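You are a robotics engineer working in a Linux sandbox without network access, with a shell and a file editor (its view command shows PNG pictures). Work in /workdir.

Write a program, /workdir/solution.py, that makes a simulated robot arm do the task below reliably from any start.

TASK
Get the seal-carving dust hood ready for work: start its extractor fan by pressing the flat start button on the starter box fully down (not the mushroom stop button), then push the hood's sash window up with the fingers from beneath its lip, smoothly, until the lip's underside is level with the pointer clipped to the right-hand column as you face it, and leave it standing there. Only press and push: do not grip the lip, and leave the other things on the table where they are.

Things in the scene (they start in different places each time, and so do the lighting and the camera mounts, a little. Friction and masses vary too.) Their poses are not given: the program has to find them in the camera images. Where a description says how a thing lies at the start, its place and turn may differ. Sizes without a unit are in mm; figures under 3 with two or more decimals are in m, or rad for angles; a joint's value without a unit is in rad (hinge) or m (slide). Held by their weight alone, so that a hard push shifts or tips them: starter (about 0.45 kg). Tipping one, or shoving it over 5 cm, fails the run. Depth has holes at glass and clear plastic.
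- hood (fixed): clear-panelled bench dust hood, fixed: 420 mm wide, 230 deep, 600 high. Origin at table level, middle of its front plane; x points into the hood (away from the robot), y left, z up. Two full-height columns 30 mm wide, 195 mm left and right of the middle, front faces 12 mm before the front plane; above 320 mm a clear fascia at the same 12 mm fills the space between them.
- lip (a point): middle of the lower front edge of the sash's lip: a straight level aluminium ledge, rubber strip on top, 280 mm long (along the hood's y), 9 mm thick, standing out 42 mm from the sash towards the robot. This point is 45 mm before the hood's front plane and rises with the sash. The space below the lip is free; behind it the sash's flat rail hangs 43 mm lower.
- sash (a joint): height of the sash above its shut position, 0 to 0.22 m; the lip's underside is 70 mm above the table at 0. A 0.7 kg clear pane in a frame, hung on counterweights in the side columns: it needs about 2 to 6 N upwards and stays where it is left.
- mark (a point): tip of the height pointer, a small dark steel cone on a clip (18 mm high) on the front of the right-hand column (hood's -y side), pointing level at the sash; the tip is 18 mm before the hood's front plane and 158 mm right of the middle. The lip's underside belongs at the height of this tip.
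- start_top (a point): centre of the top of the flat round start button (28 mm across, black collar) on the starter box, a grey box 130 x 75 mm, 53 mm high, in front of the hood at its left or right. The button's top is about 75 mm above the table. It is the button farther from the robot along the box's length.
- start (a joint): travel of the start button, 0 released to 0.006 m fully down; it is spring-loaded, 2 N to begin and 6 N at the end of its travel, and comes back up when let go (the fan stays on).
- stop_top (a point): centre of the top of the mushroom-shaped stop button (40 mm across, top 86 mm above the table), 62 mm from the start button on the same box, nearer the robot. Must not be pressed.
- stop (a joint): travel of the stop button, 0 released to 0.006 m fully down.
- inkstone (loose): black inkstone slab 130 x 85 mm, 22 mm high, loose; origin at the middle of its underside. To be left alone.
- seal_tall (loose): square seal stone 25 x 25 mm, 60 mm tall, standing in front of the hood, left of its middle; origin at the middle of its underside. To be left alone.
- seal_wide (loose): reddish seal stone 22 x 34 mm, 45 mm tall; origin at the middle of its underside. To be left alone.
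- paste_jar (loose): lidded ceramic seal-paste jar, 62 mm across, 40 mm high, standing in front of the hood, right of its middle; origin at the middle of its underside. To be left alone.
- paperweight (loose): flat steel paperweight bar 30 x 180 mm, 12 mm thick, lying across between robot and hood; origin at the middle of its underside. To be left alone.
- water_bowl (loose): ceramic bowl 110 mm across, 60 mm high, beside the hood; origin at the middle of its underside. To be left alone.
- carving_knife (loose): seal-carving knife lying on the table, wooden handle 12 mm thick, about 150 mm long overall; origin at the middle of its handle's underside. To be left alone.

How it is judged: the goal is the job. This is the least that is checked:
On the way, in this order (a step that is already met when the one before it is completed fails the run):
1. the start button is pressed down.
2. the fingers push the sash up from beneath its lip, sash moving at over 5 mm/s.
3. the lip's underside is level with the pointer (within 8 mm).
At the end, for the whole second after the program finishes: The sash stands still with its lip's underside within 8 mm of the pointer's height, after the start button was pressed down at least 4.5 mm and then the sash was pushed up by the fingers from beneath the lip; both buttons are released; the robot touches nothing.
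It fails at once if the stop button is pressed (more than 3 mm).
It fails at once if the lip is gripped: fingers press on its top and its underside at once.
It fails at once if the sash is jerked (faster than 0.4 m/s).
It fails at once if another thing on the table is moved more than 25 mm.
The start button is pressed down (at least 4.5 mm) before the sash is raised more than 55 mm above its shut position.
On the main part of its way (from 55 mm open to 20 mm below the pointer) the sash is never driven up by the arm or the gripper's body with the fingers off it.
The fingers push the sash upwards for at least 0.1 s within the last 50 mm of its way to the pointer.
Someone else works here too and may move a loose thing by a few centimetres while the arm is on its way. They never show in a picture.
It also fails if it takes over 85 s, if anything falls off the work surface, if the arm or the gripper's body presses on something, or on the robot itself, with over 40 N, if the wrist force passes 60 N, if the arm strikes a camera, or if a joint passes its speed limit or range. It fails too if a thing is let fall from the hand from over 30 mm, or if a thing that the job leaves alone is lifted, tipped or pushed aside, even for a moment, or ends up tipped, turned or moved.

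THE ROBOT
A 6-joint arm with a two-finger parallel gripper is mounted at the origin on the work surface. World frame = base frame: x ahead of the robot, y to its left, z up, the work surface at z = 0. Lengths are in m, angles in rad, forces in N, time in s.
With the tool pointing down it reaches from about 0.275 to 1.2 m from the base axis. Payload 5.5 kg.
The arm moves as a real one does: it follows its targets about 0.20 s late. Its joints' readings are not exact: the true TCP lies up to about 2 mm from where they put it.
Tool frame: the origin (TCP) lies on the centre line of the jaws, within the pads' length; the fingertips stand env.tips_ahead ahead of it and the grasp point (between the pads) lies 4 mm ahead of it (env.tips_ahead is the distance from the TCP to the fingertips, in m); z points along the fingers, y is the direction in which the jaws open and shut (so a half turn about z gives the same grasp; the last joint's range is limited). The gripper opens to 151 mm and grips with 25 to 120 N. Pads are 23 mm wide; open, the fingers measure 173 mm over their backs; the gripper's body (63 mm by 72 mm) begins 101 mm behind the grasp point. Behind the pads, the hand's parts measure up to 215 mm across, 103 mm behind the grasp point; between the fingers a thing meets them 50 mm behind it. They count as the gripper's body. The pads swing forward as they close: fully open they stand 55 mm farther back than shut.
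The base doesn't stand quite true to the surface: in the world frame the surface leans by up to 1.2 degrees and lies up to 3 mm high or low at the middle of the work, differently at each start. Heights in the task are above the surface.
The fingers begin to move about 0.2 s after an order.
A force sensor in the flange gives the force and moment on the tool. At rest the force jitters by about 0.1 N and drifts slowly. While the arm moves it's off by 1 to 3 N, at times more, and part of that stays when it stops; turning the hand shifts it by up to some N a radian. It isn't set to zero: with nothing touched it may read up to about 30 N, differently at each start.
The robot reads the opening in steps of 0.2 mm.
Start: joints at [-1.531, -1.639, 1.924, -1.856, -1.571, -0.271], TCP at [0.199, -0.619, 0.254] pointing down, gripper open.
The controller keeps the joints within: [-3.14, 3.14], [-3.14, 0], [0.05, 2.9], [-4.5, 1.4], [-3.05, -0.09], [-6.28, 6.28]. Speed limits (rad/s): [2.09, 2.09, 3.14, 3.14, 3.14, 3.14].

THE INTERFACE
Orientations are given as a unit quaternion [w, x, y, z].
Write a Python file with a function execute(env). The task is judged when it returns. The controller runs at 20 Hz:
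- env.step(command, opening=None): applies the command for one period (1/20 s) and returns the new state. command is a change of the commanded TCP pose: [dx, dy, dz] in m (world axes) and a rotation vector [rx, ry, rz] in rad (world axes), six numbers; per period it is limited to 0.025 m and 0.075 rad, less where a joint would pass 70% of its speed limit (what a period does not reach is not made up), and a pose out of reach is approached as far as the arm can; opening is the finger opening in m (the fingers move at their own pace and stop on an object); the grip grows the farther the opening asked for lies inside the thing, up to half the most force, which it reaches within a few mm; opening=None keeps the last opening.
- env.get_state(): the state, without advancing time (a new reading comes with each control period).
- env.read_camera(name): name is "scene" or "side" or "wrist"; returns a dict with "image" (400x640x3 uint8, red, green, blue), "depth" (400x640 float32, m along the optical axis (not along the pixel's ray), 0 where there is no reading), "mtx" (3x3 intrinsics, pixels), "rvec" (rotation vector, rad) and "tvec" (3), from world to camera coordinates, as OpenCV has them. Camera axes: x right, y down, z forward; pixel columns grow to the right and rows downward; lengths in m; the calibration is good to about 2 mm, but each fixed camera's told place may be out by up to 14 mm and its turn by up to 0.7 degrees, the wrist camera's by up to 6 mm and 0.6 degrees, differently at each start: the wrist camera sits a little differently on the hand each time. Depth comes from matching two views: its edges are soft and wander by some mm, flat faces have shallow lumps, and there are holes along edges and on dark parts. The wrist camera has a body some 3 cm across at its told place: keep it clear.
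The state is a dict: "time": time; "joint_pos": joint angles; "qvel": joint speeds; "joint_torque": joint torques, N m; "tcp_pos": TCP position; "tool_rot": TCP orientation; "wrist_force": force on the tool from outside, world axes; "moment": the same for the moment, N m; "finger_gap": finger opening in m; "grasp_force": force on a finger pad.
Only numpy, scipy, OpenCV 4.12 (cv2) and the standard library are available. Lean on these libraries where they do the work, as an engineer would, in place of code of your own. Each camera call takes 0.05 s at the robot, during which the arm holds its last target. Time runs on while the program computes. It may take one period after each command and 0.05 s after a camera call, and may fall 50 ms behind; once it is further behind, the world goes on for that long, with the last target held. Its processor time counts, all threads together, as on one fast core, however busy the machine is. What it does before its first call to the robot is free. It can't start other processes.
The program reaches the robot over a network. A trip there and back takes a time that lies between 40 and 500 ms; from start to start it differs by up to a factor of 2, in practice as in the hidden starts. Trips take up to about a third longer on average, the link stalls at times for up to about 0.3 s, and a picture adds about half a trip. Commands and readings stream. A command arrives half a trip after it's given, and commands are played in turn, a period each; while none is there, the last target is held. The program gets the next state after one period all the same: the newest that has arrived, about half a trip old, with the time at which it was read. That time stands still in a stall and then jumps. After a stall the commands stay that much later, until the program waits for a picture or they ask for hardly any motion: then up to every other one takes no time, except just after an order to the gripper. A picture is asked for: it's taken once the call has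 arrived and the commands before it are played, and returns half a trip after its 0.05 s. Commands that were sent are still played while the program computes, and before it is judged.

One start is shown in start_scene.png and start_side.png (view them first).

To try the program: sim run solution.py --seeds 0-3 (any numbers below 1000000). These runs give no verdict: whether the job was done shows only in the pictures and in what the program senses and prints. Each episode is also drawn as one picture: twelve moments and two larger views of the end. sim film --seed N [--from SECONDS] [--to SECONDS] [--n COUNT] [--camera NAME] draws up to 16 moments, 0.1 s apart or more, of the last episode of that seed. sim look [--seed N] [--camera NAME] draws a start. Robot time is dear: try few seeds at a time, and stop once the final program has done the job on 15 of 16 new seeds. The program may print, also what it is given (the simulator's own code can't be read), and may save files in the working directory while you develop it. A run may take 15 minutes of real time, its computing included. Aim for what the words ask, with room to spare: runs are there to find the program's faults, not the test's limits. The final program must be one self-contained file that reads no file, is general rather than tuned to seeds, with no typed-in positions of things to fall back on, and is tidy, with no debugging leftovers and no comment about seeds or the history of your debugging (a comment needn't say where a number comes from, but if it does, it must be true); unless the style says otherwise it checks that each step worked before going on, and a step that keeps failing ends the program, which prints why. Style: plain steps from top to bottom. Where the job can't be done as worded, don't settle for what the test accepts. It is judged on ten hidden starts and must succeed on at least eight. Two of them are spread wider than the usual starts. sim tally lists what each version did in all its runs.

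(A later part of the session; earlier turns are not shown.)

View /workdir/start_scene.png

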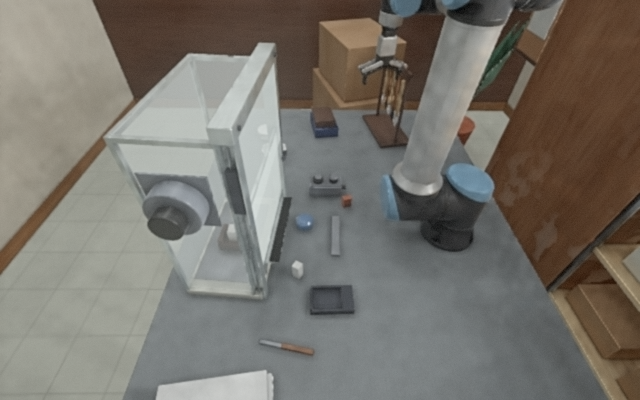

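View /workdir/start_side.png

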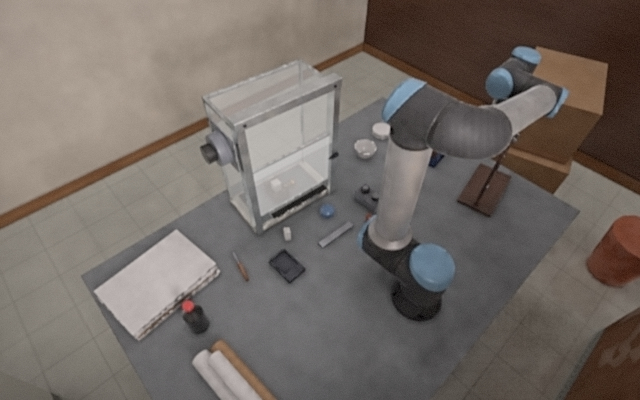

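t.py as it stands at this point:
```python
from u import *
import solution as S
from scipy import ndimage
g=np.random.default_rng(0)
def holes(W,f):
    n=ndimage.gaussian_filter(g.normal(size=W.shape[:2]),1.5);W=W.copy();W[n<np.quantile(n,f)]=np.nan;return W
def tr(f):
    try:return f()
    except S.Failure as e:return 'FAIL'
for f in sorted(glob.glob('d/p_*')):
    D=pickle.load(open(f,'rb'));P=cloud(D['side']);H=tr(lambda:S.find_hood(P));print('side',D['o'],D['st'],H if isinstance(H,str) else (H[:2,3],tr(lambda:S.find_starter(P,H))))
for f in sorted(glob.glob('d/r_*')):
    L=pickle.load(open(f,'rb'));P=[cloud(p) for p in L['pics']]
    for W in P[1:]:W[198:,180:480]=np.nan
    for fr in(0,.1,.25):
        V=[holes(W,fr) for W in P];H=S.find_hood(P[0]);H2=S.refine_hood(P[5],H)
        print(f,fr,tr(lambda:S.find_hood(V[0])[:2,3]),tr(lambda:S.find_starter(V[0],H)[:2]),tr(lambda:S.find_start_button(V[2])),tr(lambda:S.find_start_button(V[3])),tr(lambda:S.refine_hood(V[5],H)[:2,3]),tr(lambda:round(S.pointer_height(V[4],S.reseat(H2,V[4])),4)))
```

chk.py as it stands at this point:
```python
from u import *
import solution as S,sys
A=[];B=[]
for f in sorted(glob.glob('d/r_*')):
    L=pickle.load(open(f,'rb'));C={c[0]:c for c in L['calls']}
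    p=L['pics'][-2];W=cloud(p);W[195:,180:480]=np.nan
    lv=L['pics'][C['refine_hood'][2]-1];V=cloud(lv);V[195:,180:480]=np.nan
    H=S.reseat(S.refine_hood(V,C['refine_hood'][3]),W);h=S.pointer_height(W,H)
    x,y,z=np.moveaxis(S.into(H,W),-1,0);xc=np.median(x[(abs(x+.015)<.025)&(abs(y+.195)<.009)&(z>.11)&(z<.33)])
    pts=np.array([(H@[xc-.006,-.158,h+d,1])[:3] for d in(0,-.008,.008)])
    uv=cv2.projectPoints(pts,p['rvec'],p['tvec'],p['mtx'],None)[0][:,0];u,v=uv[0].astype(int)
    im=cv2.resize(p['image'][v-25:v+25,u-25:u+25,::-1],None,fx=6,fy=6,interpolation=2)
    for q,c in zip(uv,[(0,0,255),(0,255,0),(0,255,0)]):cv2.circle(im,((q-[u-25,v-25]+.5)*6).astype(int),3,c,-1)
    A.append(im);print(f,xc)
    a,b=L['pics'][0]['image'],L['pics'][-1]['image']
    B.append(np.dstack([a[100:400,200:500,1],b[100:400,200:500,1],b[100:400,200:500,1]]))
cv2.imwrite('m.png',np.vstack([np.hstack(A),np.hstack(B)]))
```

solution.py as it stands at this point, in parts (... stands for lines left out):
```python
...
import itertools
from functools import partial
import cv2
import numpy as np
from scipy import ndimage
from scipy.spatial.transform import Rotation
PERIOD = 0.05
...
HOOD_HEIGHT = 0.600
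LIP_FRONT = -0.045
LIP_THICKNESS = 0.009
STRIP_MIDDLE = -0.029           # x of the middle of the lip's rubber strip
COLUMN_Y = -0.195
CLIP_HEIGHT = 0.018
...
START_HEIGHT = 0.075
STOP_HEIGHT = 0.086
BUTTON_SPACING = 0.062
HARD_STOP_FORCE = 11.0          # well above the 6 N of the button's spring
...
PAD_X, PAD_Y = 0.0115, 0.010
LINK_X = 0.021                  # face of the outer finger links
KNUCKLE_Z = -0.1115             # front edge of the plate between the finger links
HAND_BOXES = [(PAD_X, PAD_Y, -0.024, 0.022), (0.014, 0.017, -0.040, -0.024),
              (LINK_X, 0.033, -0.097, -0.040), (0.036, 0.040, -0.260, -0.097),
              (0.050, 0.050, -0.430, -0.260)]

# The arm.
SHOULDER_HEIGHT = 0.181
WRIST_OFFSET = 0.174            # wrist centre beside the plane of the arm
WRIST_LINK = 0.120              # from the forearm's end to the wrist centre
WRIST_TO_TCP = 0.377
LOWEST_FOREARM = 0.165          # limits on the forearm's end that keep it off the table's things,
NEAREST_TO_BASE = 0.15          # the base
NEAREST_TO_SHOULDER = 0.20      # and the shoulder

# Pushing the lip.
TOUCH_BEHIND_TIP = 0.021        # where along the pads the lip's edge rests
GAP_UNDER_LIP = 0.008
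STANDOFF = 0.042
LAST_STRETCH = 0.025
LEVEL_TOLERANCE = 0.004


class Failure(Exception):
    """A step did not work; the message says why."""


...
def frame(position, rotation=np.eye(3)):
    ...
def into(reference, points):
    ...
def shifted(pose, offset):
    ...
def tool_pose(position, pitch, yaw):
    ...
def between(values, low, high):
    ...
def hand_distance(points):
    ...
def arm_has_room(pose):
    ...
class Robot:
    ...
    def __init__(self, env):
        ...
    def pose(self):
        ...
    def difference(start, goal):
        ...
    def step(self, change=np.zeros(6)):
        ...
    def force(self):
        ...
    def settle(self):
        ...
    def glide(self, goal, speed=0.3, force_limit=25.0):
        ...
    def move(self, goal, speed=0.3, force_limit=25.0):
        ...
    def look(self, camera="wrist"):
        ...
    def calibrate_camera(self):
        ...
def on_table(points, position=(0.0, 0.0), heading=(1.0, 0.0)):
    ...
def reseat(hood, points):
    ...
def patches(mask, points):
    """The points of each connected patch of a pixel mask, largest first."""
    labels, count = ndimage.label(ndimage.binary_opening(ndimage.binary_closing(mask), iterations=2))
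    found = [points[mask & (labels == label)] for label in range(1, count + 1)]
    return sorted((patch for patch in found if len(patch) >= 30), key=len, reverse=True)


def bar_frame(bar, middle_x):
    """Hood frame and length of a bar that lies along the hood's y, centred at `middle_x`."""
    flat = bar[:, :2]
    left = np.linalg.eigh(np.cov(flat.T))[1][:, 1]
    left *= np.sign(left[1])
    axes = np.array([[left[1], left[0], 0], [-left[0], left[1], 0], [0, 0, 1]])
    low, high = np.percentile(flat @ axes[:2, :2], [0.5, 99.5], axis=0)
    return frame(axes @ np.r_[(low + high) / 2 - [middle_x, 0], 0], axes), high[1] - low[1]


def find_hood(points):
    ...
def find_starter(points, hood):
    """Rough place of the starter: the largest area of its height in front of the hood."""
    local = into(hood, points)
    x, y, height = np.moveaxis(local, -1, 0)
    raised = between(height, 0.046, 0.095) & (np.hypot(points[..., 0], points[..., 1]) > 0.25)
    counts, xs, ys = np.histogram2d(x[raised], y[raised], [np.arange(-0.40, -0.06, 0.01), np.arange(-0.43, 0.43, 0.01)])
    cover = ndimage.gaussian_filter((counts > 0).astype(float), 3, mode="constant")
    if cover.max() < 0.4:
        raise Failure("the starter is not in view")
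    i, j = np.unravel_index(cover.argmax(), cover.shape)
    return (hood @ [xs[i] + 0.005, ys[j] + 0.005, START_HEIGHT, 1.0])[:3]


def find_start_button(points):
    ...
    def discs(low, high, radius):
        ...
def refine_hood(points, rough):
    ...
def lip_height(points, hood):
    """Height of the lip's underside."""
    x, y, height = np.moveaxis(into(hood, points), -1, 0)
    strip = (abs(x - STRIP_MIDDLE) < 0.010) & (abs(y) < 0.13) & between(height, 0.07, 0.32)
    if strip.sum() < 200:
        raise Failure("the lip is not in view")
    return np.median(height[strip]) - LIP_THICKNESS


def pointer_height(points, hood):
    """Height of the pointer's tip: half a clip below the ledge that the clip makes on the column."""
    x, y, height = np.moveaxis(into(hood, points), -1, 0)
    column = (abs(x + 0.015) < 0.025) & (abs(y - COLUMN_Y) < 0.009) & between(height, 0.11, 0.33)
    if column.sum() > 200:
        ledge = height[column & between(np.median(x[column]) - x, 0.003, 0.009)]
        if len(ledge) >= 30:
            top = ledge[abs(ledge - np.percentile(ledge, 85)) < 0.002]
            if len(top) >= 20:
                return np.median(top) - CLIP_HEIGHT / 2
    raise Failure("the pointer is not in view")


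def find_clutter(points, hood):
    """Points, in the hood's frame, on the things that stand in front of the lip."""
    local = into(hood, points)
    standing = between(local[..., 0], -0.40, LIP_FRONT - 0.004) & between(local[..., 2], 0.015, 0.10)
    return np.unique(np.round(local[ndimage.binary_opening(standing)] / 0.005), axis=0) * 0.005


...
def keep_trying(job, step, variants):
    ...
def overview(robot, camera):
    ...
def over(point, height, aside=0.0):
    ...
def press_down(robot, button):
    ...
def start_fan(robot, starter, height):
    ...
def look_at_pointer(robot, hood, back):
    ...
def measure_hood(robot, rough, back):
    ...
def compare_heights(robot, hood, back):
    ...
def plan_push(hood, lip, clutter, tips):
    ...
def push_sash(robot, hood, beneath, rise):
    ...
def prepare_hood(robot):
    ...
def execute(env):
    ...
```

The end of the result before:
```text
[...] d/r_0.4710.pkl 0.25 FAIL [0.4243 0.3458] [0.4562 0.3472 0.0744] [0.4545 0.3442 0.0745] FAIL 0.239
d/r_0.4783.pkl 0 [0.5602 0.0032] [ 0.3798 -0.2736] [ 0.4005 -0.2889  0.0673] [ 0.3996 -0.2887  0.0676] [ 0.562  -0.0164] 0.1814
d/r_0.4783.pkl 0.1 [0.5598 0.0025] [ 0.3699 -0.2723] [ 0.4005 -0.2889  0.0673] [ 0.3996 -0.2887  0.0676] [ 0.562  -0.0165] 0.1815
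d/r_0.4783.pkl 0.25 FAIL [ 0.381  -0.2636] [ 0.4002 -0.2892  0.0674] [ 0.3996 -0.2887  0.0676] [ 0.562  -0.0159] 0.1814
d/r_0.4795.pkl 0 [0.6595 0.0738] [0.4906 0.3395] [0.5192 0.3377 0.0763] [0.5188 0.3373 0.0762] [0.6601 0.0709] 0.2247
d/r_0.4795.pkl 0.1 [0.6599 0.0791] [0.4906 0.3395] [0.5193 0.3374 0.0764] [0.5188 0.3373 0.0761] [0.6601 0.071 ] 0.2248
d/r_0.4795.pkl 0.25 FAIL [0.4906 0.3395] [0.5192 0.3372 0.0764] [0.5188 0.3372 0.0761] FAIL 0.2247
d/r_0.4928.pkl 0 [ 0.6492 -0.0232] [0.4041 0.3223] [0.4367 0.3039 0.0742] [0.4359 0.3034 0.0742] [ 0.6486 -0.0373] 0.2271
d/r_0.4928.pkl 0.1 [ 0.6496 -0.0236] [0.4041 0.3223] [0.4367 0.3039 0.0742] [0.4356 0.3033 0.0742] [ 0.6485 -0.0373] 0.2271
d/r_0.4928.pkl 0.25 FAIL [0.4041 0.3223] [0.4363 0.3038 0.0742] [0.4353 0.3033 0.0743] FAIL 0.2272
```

```bash
cd /workdir; python3 - <<'E'
s=open('solution.py').read()
s=s.replace("    labels, count = ndimage.label(ndimage.binary_opening(ndimage.binary_closing(mask), iterations=2))\n","    solid = ndimage.binary_opening(ndimage.binary_closing(mask, iterations=2), iterations=2)\n    labels, count = ndimage.label(solid)\n")
s=s.replace("""    counts, xs, ys = np.histogram2d(x[raised], y[raised], [np.arange(-0.40, -0.06, 0.01), np.arange(-0.43, 0.43, 0.01)])
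""","""    xs, ys = np.arange(-0.40, -0.06, 0.01), np.arange(-0.43, 0.43, 0.01)
    counts = np.histogram2d(x[raised], y[raised], [xs, ys])[0]
""").replace("""    local = into(hood, points)
    x, y, height = np.moveaxis(local, -1, 0)
    raised""","""    x, y, height = np.moveaxis(into(hood, points), -1, 0)
    raised""")
s=s.replace("""LOWEST_FOREARM = 0.165          # limits on the forearm's end that keep it off the table's things,
NEAREST_TO_BASE = 0.15          # the base
NEAREST_TO_SHOULDER = 0.20      # and the shoulder
""","""LOWEST_FOREARM = 0.165          # these three limit where the forearm's end may go
NEAREST_TO_BASE = 0.15
NEAREST_TO_SHOULDER = 0.20
""")
s=s.replace("""GAP_UNDER_LIP = 0.008
STANDOFF = 0.042
LAST_STRETCH = 0.025
""","""GAP_UNDER_LIP = 0.008           # left free while the fingers slide in and out
STANDOFF = 0.042                # how far they slide
LAST_STRETCH = 0.025            # the lip is measured again this far below the pointer
""")
open('solution.py','w').write(s)
E
python3 t.py | grep -c FAIL; python3 t.py | grep " 0 "; sed -n '/^def keep_trying/,$p' solution.py; sim run solution.py --seeds 100-105
```

```text
4
d/r_0.4526.pkl 0 [0.556  0.0696] [0.343  0.3426] [0.3713 0.3471 0.0796] [0.3717 0.347  0.0796] [0.5699 0.0556] 0.2197
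d/r_0.4528.pkl 0 [0.5788 0.0501] [0.425  0.3509] [0.4533 0.3561 0.0659] [0.4531 0.3559 0.0663] [0.5806 0.0421] 0.1713
d/r_0.4710.pkl 0 [0.6307 0.1168] [0.4243 0.3458] [0.455  0.3453 0.0745] [0.4547 0.3439 0.0744] [0.624  0.1104] 0.239
d/r_0.4783.pkl 0 [0.5602 0.0032] [ 0.3798 -0.2736] [ 0.4005 -0.2889  0.0673] [ 0.3996 -0.2887  0.0676] [ 0.5621 -0.0164] 0.1814
d/r_0.4795.pkl 0 [0.6595 0.0738] [0.4906 0.3395] [0.5192 0.3377 0.0763] [0.5188 0.3373 0.0762] [0.6603 0.0709] 0.2247
d/r_0.4928.pkl 0 [ 0.6492 -0.0232] [0.4041 0.3223] [0.4367 0.3039 0.0742] [0.4359 0.3034 0.0742] [ 0.6487 -0.0373] 0.2271
def keep_trying(job, step, variants):
    """The result of the first variant of a step that works."""
    for variant in variants:
        try:
            return step(variant)
        except Failure as reason:
            print(f"Trying to {job}: {reason}.")
    raise Failure(f"could not {job}")


def overview(robot, camera):
    points = robot.look(camera)
    hood = find_hood(points)
    return hood, find_starter(points, hood)


def over(point, height, aside=0.0):
    """Fingers straight down above a point, or `aside` of it so that they do not hide it."""
    return tool_pose(point + [0.0, aside, height], 90, -90)


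def press_down(robot, button):
    """Press the button down to its hard stop, lift off, and check how far it travelled.

    The target is never more than a millimetre or two beyond the last reported position,
    which bounds the force however late the readings are.
    """
    level = button[2] + robot.env.tips_ahead
    robot.move(over(button, robot.env.tips_ahead + 0.014), speed=0.1)
    resting = robot.force()[2]
    first_touch, travel = None, 0.0
    for _ in range(300):
        depth = level - robot.state["tcp_pos"][2]
        push = robot.state["wrist_force"][2] - resting
        if first_touch is None and push > 1.5:
            first_touch = depth
        if push > HARD_STOP_FORCE:
            travel = depth - first_touch
            break
        touched_too_high = push > 1.5 and depth < -0.006
        if touched_too_high or depth > 0.010:
            break
        allowed = 0.002 if first_touch is None else 0.001
        ahead = robot.state["tcp_pos"][2] - robot.target[2, 3]
        robot.step(np.array([0, 0, -np.clip(allowed - ahead, 0, 0.00025), 0, 0, 0]))
    robot.glide(over(button, robot.env.tips_ahead + 0.030), speed=0.06, force_limit=40.0)
    if travel < 0.0045:
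        raise Failure("the start button did not travel fully down")
    return travel


def start_fan(robot, starter, height):
    """Find the start button from above, look again from close by in case it was moved, and press."""
    robot.move(over(starter, height, aside=0.05))
    button = find_start_button(robot.look())
    robot.move(over(button, 0.07, aside=0.045))
    button = find_start_button(robot.look())
    travel = press_down(robot, button)
    print(f"The start button went down {1000 * travel:.1f} mm, to its stop.")
    robot.glide(over(button, 0.20))


def look_at_pointer(robot, hood, back):
    robot.move(hood @ tool_pose([-0.12 - back, -0.13, 0.30 + back], 65, 0), speed=0.2)
    return robot.look()


def measure_hood(robot, rough, back):
    """Exact hood frame, heights of lip and pointer, and the things in front of the lip."""
    pointer_view = look_at_pointer(robot, rough, back)
    robot.move(rough @ tool_pose([-0.16, 0.0, 0.27 + back], 78, 0))
    lip_view = robot.look()
    hood = refine_hood(lip_view, rough)
    pointer = pointer_height(pointer_view, reseat(hood, pointer_view))
    return hood, lip_height(lip_view, hood), pointer, find_clutter(lip_view, hood)


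def compare_heights(robot, hood, back):
    """Heights of lip and pointer from one picture."""
    view = look_at_pointer(robot, hood, back)
    seated = reseat(hood, view)
    return lip_height(view, seated), pointer_height(view, seated)


def plan_push(hood, lip, clutter, tips):
    """Tool pose, in the hood's frame, with the pads just beneath the lip.

    The hood is too near for a level hand, so the fingers slope down and come in at an angle:
    as flat and square as the things on the table and the arm's own shoulder leave room for.
    """
    best, best_cost = None, np.inf
    for slope, yaw, y in itertools.product(range(30, 51, 5), range(-40, 41, 10), np.arange(-0.10, 0.101, 0.01)):
        pitch = np.degrees(np.arctan(np.tan(np.radians(slope)) * np.cos(np.radians(yaw))))
        axes = tool_pose(np.zeros(3), pitch, yaw)[:3, :3]
        touch = axes @ [PAD_X, PAD_Y * np.sign(yaw), tips - TOUCH_BEHIND_TIP]
        pose = frame([LIP_FRONT, y, lip - GAP_UNDER_LIP] - touch, axes)
        cost = slope + 0.15 * abs(yaw) + 30 * abs(y)
        if cost > best_cost or not arm_has_room(hood @ pose @ frame([0, 0, -STANDOFF])):
            continue
        room = hand_distance(into(pose, clutter)).min(initial=1.0)
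        cost += 800 * max(0.025 - room, 0)
        if room > 0.008 and cost < best_cost:
            best, best_cost = pose, cost
    if best is None:
        raise Failure("there is no room for the fingers beneath the lip")
    return best


def push_sash(robot, hood, beneath, rise):
    """Slide the fingers beneath the lip, push it up by `rise`, and draw them out again."""
    up = hood[:3, 2]
    outside = beneath @ frame([0, 0, -STANDOFF])
    robot.move(shifted(outside, 0.08 * up), speed=0.2)
    robot.move(outside, speed=0.08, force_limit=10.0)
    robot.move(beneath, speed=0.03, force_limit=10.0)

    # Push most of the way, then see how much is left: the same view before and after cancels its errors.
    goal = lip_height(robot.look(), hood) + rise
    if rise > LAST_STRETCH:
        robot.move(shifted(beneath, (GAP_UNDER_LIP + rise - LAST_STRETCH) * up), speed=0.06)
    for _ in range(2):
        rest = goal - lip_height(robot.look(), hood)
        if not 0.0015 < rest < LAST_STRETCH + 0.015:
            break
        robot.move(shifted(robot.target, rest * up), speed=0.025)

    robot.move(shifted(robot.target, -GAP_UNDER_LIP * up), speed=0.03)
    robot.move(robot.target @ frame([0, 0, -STANDOFF]), speed=0.05)
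    robot.glide(shifted(robot.target, 0.04 * up - 0.015 * hood[:3, 0]), speed=0.15)


def prepare_hood(robot):
    # 1. Find the hood and the starter roughly.
    rough, starter = keep_trying("find the hood and the starter", partial(overview, robot), ["scene", "side"])

    # 2. Rise, shutting the fingers, come round to the hood and calibrate the wrist camera.
    robot.glide(shifted(robot.target, [0.02, 0.0, 0.08]))
    robot.move(rough @ tool_pose([-0.18, -0.20, 0.30], 90, -90))
    robot.calibrate_camera()

    # 3. Press the start button.
    keep_trying("start the fan", partial(start_fan, robot, starter), [0.15, 0.19, 0.23])

    # 4. Measure the pointer, the lip and the things in front of it.
    hood, lip, pointer, clutter = keep_trying("measure the hood", partial(measure_hood, robot, rough), [0.0, 0.02])

    # 5. Push the sash up and check the lip against the pointer.
    for _ in range(2):
        beneath = hood @ plan_push(hood, lip, clutter, robot.env.tips_ahead)
        push_sash(robot, hood, beneath, pointer - lip)
        lip, pointer = keep_trying("check the sash", partial(compare_heights, robot, hood), [0.0, 0.02])
        print(f"The lip's underside is at {1000 * lip:.1f} mm, the pointer at {1000 * pointer:.1f} mm.")
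        if abs(lip - pointer) < LEVEL_TOLERANCE:
            return
        if lip > pointer:
            raise Failure("the sash went past the pointer")
    raise Failure("the sash did not come up to the pointer")


def execute(env):
    try:
        prepare_hood(Robot(env))
        print("The hood is ready.")
    except Failure as reason:
        print(f"Stopped: {reason}.")
seed 100: ran (48.89 s, 1.03 s of it while the program computed)
  peaks (forces smoothed over 0.04 s; joint_speed as a share of its limit): {'wrist_N': 15.1, 'joint_speed': 0.44}
  printed:
    The start button went down 6.1 mm, to its stop.
    The lip's underside is at 236.7 mm, the pointer at 236.2 mm.
    The hood is ready.
seed 101: ran (56.02 s, 0.68 s of it while the program computed)
  peaks (forces smoothed over 0.04 s; joint_speed as a share of its limit): {'wrist_N': 15.75, 'joint_speed': 0.28}
  printed:
    The start button went down 6.2 mm, to its stop.
    The lip's underside is at 243.7 mm, the pointer at 243.1 mm.
    The hood is ready.
seed 102: ran (55.88 s, 0.71 s of it while the program computed)
  peaks (forces smoothed over 0.04 s; joint_speed as a share of its limit): {'wrist_N': 15.7, 'joint_speed': 0.47}
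  printed:
    The start button went down 6.1 mm, to its stop.
    The lip's underside is at 245.5 mm, the pointer at 245.3 mm.
    The hood is ready.
seed 103: ran (51.83 s, 0.83 s of it while the program computed)
  peaks (forces smoothed over 0.04 s; joint_speed as a share of its limit): {'wrist_N': 17.06, 'joint_speed': 0.33}
  printed:
    The start button went down 6.1 mm, to its stop.
    The lip's underside is at 191.2 mm, the pointer at 190.7 mm.
    The hood is ready.
seed 104: ran (53.83 s, 0.5 s of it while the program computed)
  peaks (forces smoothed over 0.04 s; joint_speed as a share of its limit): {'wrist_N': 16.41, 'joint_speed': 0.47}
  printed:
    The start button went down 6.2 mm, to its stop.
    The lip's underside is at 231.5 mm, the pointer at 231.2 mm.
    The hood is ready.
seed 105: ran (54.72 s, 0.6 s of it while the program computed)
  peaks (forces smoothed over 0.04 s; joint_speed as a share of its limit): {'wrist_N': 15.66, 'joint_speed': 0.45}
  printed:
    The start button went down 6.2 mm, to its stop.
    The lip's underside is at 245.3 mm, the pointer at 244.7 mm.
    The hood is ready.
seed 100 drawn, picture: /workdir/pics/film_17_100.png
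seed 101 drawn, picture: /workdir/pics/film_17_101.png
seed 102 drawn, picture: /workdir/pics/film_17_102.png
seed 103 drawn, picture: /workdir/pics/film_17_103.png
seed 104 drawn, picture: /workdir/pics/film_17_104.png
seed 105 drawn, picture: /workdir/pics/film_17_105.png
6 run
```

```bash
cd /workdir; python3 - <<'E'
s=open('solution.py').read()
s=s.replace("""    low, high = np.percentile(flat @ axes[:2, :2], [0.5, 99.5], axis=0)
    return frame(axes @ np.r_[(low + high) / 2 - [middle_x, 0], 0], axes), high[1] - low[1]
""","""    across, along = (flat @ axes[:2, :2]).T
    low, high = np.percentile(along, [0.5, 99.5])
    return frame(axes @ [np.median(across) - middle_x, (low + high) / 2, 0.0], axes), high - low
""")
open('solution.py','w').write(s)
E
python3 t.py | grep -v side | cut -c1-60,105-; python3 chk.py
```

```text
d/r_0.4526.pkl 0 [0.5543 0.0698] [0.3412 0.3427] [0.3713 0.3056] 0.2197
d/r_0.4526.pkl 0.1 [0.5545 0.0678] [0.3412 0.3427] [0.3719 0 0.056 ] 0.2197
d/r_0.4526.pkl 0.25 [0.5548 0.0772] [0.342  0.3527] [0.3713 2 0.056 ] 0.2196
d/r_0.4528.pkl 0 [0.5759 0.0505] [0.4222 0.3513] [0.4533 0.3.0423] 0.1713
d/r_0.4528.pkl 0.1 [0.5758 0.0504] [0.4222 0.3513] [0.4528 0 0.0421] 0.1713
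d/r_0.4528.pkl 0.25 [0.5774 0.0479] [0.4222 0.3513] [0.4533 3 0.0415] 0.1713
d/r_0.4710.pkl 0 [0.6297 0.1166] [0.4234 0.3456] [0.455  0.3.1104] 0.239
d/r_0.4710.pkl 0.1 [0.6301 0.1167] [0.4234 0.3456] [0.455  0 0.1105] 0.239
d/r_0.4710.pkl 0.25 [0.6303 0.1164] [0.4234 0.3456] [0.4555 6 0.11  ] 0.239
d/r_0.4783.pkl 0 [0.5579 0.0034] [ 0.3774 -0.2733] [ 0.4005  0.5617 -0.0164] 0.1814
d/r_0.4783.pkl 0.1 [0.556  0.0031] [ 0.3675 -0.272 ] [ 0.400 [ 0.5616 -0.0165] 0.1815
d/r_0.4783.pkl 0.25 FAIL [ 0.3688 -0.2621] [ 0.4002 -0.2892 -0.0161] 0.1814
d/r_0.4795.pkl 0 [0.6562 0.0742] [0.4872 0.3399] [0.5192 0.3.071 ] 0.2247
d/r_0.4795.pkl 0.1 [0.6559 0.0792] [0.4971 0.3388] [0.5192 0 0.071 ] 0.2248
d/r_0.4795.pkl 0.25 FAIL [0.4872 0.3399] [0.5192 0.3372 0.07.2247
d/r_0.4928.pkl 0 [ 0.6453 -0.0227] [0.3989 0.3128] [0.4367 02 -0.0373] 0.2271
d/r_0.4928.pkl 0.1 [ 0.6466 -0.023 ] [0.4001 0.3227] [0.4367484 -0.0373] 0.2271
d/r_0.4928.pkl 0.25 [ 0.6474 -0.0278] [0.4001 0.3227] [0.4366478 -0.0366] 0.2272
d/r_0.4526.pkl -0.011371712733933094
d/r_0.4528.pkl -0.010207364178478957
d/r_0.4710.pkl -0.011935006697273917
d/r_0.4783.pkl -0.00943349586262834
d/r_0.4795.pkl -0.011523809734973526
d/r_0.4928.pkl -0.010779909891711114
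```

```bash
cd /workdir; sim run solution.py --seeds 200-207 | grep -v drawn
```

```text
seed 200: ran (52.76 s, 2.68 s of it while the program computed)
  peaks (forces smoothed over 0.04 s; joint_speed as a share of its limit): {'wrist_N': 16.44, 'joint_speed': 0.5}
  printed:
    The start button went down 6.2 mm, to its stop.
    The lip's underside is at 214.0 mm, the pointer at 213.1 mm.
    The hood is ready.
seed 201: ran (54.08 s, 2.28 s of it while the program computed)
  peaks (forces smoothed over 0.04 s; joint_speed as a share of its limit): {'wrist_N': 16.56, 'joint_speed': 0.39}
  printed:
    The start button went down 6.1 mm, to its stop.
    The lip's underside is at 178.6 mm, the pointer at 178.4 mm.
    The hood is ready.
seed 202: ran (52.81 s, 1.58 s of it while the program computed)
  peaks (forces smoothed over 0.04 s; joint_speed as a share of its limit): {'wrist_N': 14.47, 'joint_speed': 0.27}
  printed:
    The start button went down 6.1 mm, to its stop.
    The lip's underside is at 216.3 mm, the pointer at 216.0 mm.
    The hood is ready.
seed 203: ran (56.89 s, 2.42 s of it while the program computed)
  peaks (forces smoothed over 0.04 s; joint_speed as a share of its limit): {'wrist_N': 15.66, 'joint_speed': 0.33}
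  printed:
    The start button went down 6.2 mm, to its stop.
    The lip's underside is at 220.5 mm, the pointer at 220.2 mm.
    The hood is ready.
seed 204: ran (51.91 s, 0.33 s of it while the program computed)
  peaks (forces smoothed over 0.04 s; joint_speed as a share of its limit): {'wrist_N': 16.97, 'joint_speed': 0.52}
  printed:
    The start button went down 6.2 mm, to its stop.
    The lip's underside is at 170.2 mm, the pointer at 169.9 mm.
    The hood is ready.
seed 205: ran (56.12 s, 0.42 s of it while the program computed)
  peaks (forces smoothed over 0.04 s; joint_speed as a share of its limit): {'wrist_N': 15.83, 'joint_speed': 0.38}
  printed:
    The start button went down 6.2 mm, to its stop.
    The lip's underside is at 206.1 mm, the pointer at 206.0 mm.
    The hood is ready.
seed 206: ran (49.47 s, 0.41 s of it while the program computed)
  peaks (forces smoothed over 0.04 s; joint_speed as a share of its limit): {'wrist_N': 16.1, 'joint_speed': 0.45}
  printed:
    The start button went down 5.8 mm, to its stop.
    The lip's underside is at 242.9 mm, the pointer at 241.7 mm.
    The hood is ready.
seed 207: ran (52.19 s, 0.73 s of it while the program computed)
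  peaks (forces smoothed over 0.04 s; joint_speed as a share of its limit): {'wrist_N': 15.43, 'joint_speed': 0.6}
  printed:
    The start button went down 6.2 mm, to its stop.
    The lip's underside is at 241.6 mm, the pointer at 241.0 mm.
    The hood is ready.
8 run
```

```bash
cd /workdir; sim run solution.py --seeds 208-215 | grep -v drawn; cat > o.py <<'E'
import cv2,numpy as np,glob
B=[]
for s in range(200,216):
    im=cv2.imread(glob.glob(f'pics/film_*_{s}.png')[0]);a=im[0:225,0:300,1];b=im[450:675,900:1200,1]
    o=cv2.resize(np.dstack([a,b,b])[55:215,90:230],None,fx=3,fy=2.6,interpolation=2);cv2.putText(o,str(s),(5,25),0,.8,(0,0,255),2);B.append(o)
cv2.imwrite('m.png',np.vstack([np.hstack(B[i:i+4]) for i in range(0,16,4)]))
E
python3 o.py
```

View /workdir/m.png

```text
seed 208: ran (50.89 s, 0.51 s of it while the program computed)
  peaks (forces smoothed over 0.04 s; joint_speed as a share of its limit): {'wrist_N': 19.35, 'joint_speed': 0.44}
  printed:
    The start button went down 6.1 mm, to its stop.
    The lip's underside is at 241.2 mm, the pointer at 241.0 mm.
    The hood is ready.
seed 209: ran (48.72 s, 0.32 s of it while the program computed)
  peaks (forces smoothed over 0.04 s; joint_speed as a share of its limit): {'wrist_N': 15.97, 'joint_speed': 0.44}
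  printed:
    The start button went down 6.2 mm, to its stop.
    The lip's underside is at 233.9 mm, the pointer at 233.5 mm.
    The hood is ready.
seed 210: ran (46.45 s, 0.24 s of it while the program computed)
  peaks (forces smoothed over 0.04 s; joint_speed as a share of its limit): {'wrist_N': 15.51, 'joint_speed': 0.41}
  printed:
    The start button went down 6.0 mm, to its stop.
    The lip's underside is at 202.0 mm, the pointer at 201.9 mm.
    The hood is ready.
seed 211: ran (54.51 s, 1.14 s of it while the program computed)
  peaks (forces smoothed over 0.04 s; joint_speed as a share of its limit): {'wrist_N': 17.36, 'joint_speed': 0.52}
  printed:
    The start button went down 5.8 mm, to its stop.
    The lip's underside is at 248.9 mm, the pointer at 248.4 mm.
    The hood is ready.
seed 212: ran (50.65 s, 0.47 s of it while the program computed)
  peaks (forces smoothed over 0.04 s; joint_speed as a share of its limit): {'wrist_N': 16.57, 'joint_speed': 0.4}
  printed:
    The start button went down 6.2 mm, to its stop.
    The lip's underside is at 252.6 mm, the pointer at 253.3 mm.
    The hood is ready.
seed 213: ran (54.08 s, 0.37 s of it while the program computed)
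  peaks (forces smoothed over 0.04 s; joint_speed as a share of its limit): {'wrist_N': 15.95, 'joint_speed': 0.46}
  printed:
    The start button went down 6.2 mm, to its stop.
    The lip's underside is at 240.0 mm, the pointer at 240.2 mm.
    The hood is ready.
seed 214: ran (57.35 s, 0.08 s of it while the program computed)
  peaks (forces smoothed over 0.04 s; joint_speed as a share of its limit): {'wrist_N': 15.56, 'joint_speed': 0.33}
  printed:
    The start button went down 6.2 mm, to its stop.
    The lip's underside is at 252.9 mm, the pointer at 252.0 mm.
    The hood is ready.
seed 215: ran (48.19 s, 0.29 s of it while the program computed)
  peaks (forces smoothed over 0.04 s; joint_speed as a share of its limit): {'wrist_N': 16.11, 'joint_speed': 0.3}
  printed:
    The start button went down 5.9 mm, to its stop.
    The lip's underside is at 206.7 mm, the pointer at 206.2 mm.
    The hood is ready.
8 run
```

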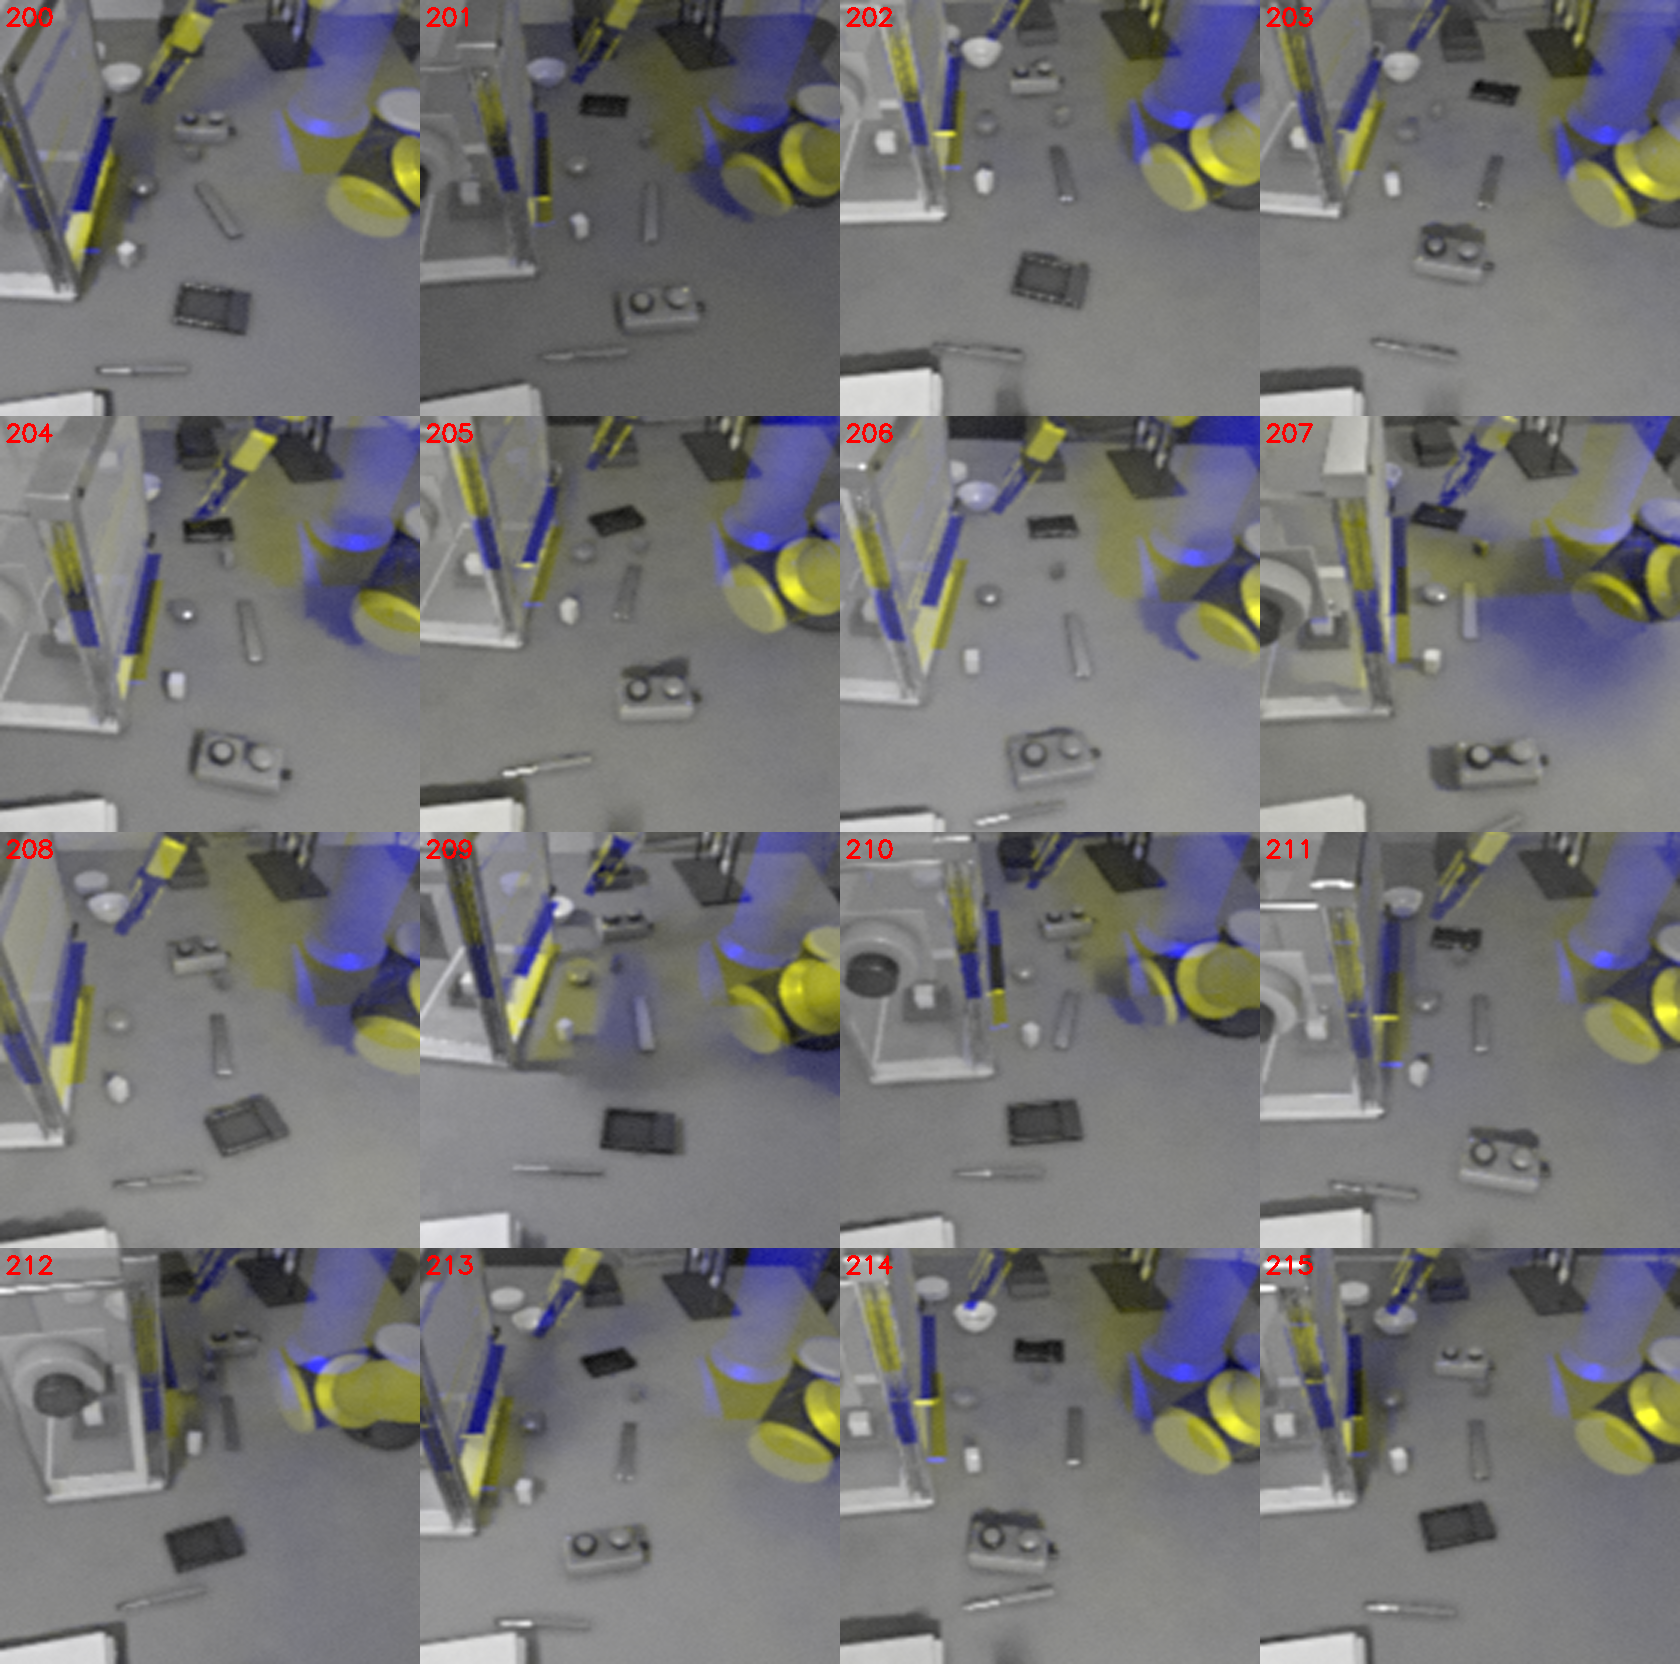

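```bash
cd /workdir; cp pics/film_*_212.png m.png; sim tally; sed -n 1,60p solution.py
```

View /workdir/m.png

```text
version 1, probe.py: 1 runs, on seeds 1; peak wrist force 1 N, highest fall 0 mm, largest shift of a thing to be left alone 0 mm
version 2, probe.py: 4 runs, on seeds 1-4; peak wrist force 2 N, highest fall 0 mm, largest shift of a thing to be left alone 0 mm
version 3, dev.py: 2 runs, on seeds 1-2; peak wrist force 22 N, highest fall 0 mm, largest shift of a thing to be left alone 0 mm
version 4, dev.py: 4 runs, on seeds 10-13; peak wrist force 18 N, highest fall 0 mm, largest shift of a thing to be left alone 0 mm
version 5, solution.py: 6 runs, on seeds 100-105; peak wrist force 17 N, highest fall 0 mm, largest shift of a thing to be left alone 0 mm
version 6, solution.py as it stands: 16 runs, on seeds 200-215; peak wrist force 19 N, highest fall 0 mm, largest shift of a thing to be left alone 0 mm
"""Start the dust hood's fan, then push its sash up to the height pointer.

Lengths are in m, forces in N. A frame is a 4x4 matrix. "Heights" are above the table,
whose plane is fitted anew in each picture so that camera errors drop out of them.
"""
import itertools
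from functools import partial

import cv2
import numpy as np
from scipy import ndimage
from scipy.spatial.transform import Rotation

PERIOD = 0.05

# The hood, in its own frame.
HOOD_HEIGHT = 0.600
LIP_FRONT = -0.045
LIP_THICKNESS = 0.009
STRIP_MIDDLE = -0.029           # x of the middle of the lip's rubber strip
COLUMN_Y = -0.195
CLIP_HEIGHT = 0.018

# The starter.
START_HEIGHT = 0.075
STOP_HEIGHT = 0.086
BUTTON_SPACING = 0.062
HARD_STOP_FORCE = 11.0          # well above the 6 N of the button's spring

# The shut hand, in the tool frame: boxes as (half x, half y, lowest z, highest z).
PAD_X, PAD_Y = 0.0115, 0.010
LINK_X = 0.021                  # face of the outer finger links
KNUCKLE_Z = -0.1115             # front edge of the plate between the finger links
HAND_BOXES = [(PAD_X, PAD_Y, -0.024, 0.022), (0.014, 0.017, -0.040, -0.024),
              (LINK_X, 0.033, -0.097, -0.040), (0.036, 0.040, -0.260, -0.097),
              (0.050, 0.050, -0.430, -0.260)]

# The arm.
SHOULDER_HEIGHT = 0.181
WRIST_OFFSET = 0.174            # wrist centre beside the plane of the arm
WRIST_LINK = 0.120              # from the forearm's end to the wrist centre
WRIST_TO_TCP = 0.377
LOWEST_FOREARM = 0.165          # these three limit where the forearm's end may go
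NEAREST_TO_BASE = 0.15
NEAREST_TO_SHOULDER = 0.20

# Pushing the lip.
TOUCH_BEHIND_TIP = 0.021        # where along the pads the lip's edge rests
GAP_UNDER_LIP = 0.008           # left free while the fingers slide in and out
STANDOFF = 0.042                # how far they slide
LAST_STRETCH = 0.025            # the lip is measured again this far below the pointer
LEVEL_TOLERANCE = 0.004


class Failure(Exception):
    """A step did not work; the message says why."""


# ---------------------------------------------------------------- geometry
```

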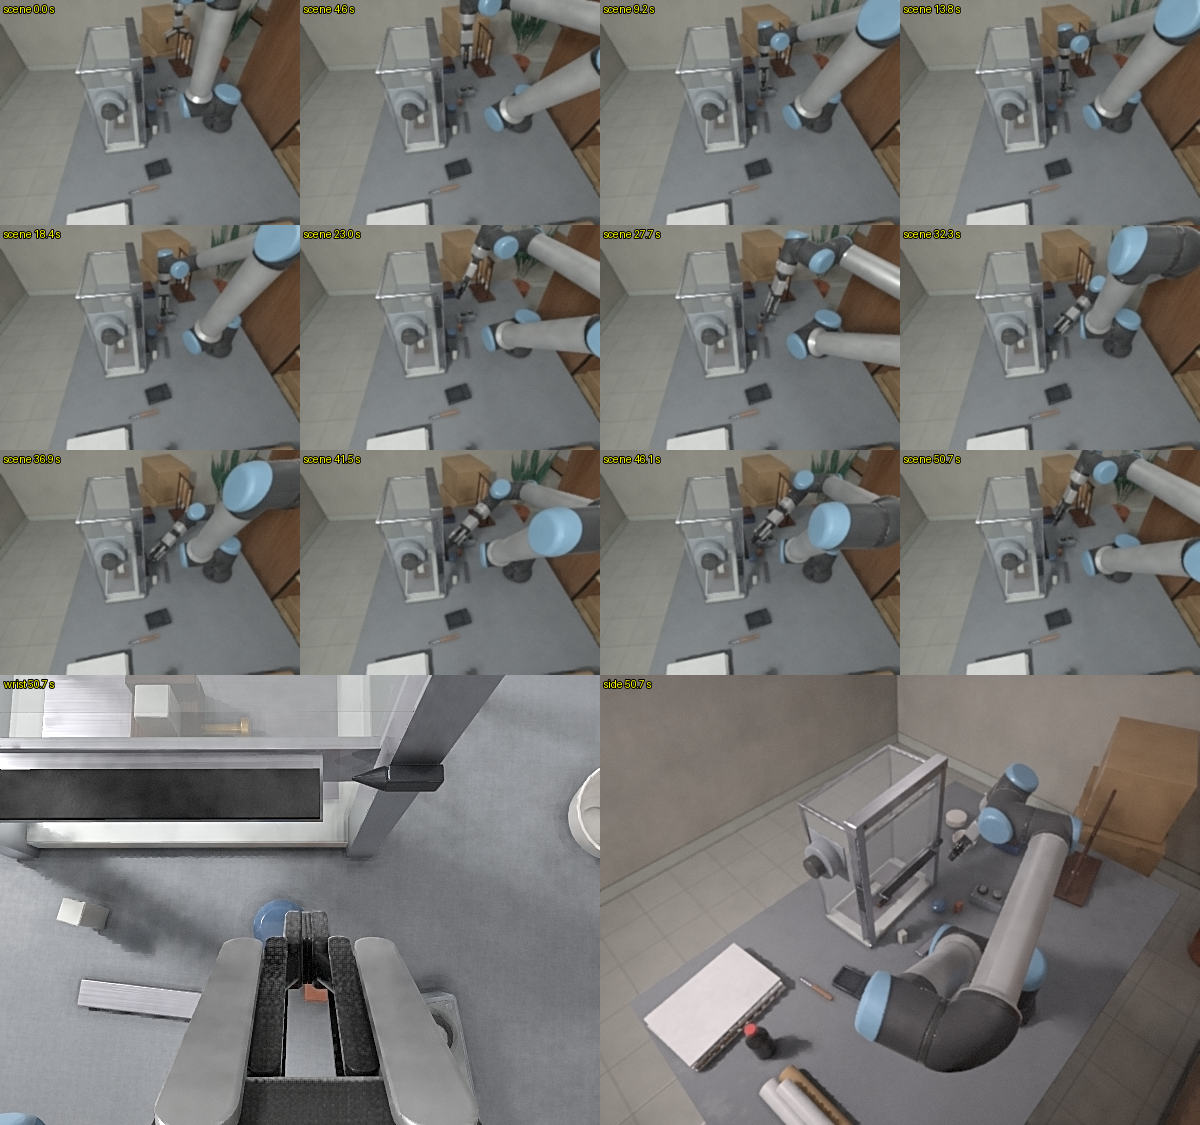

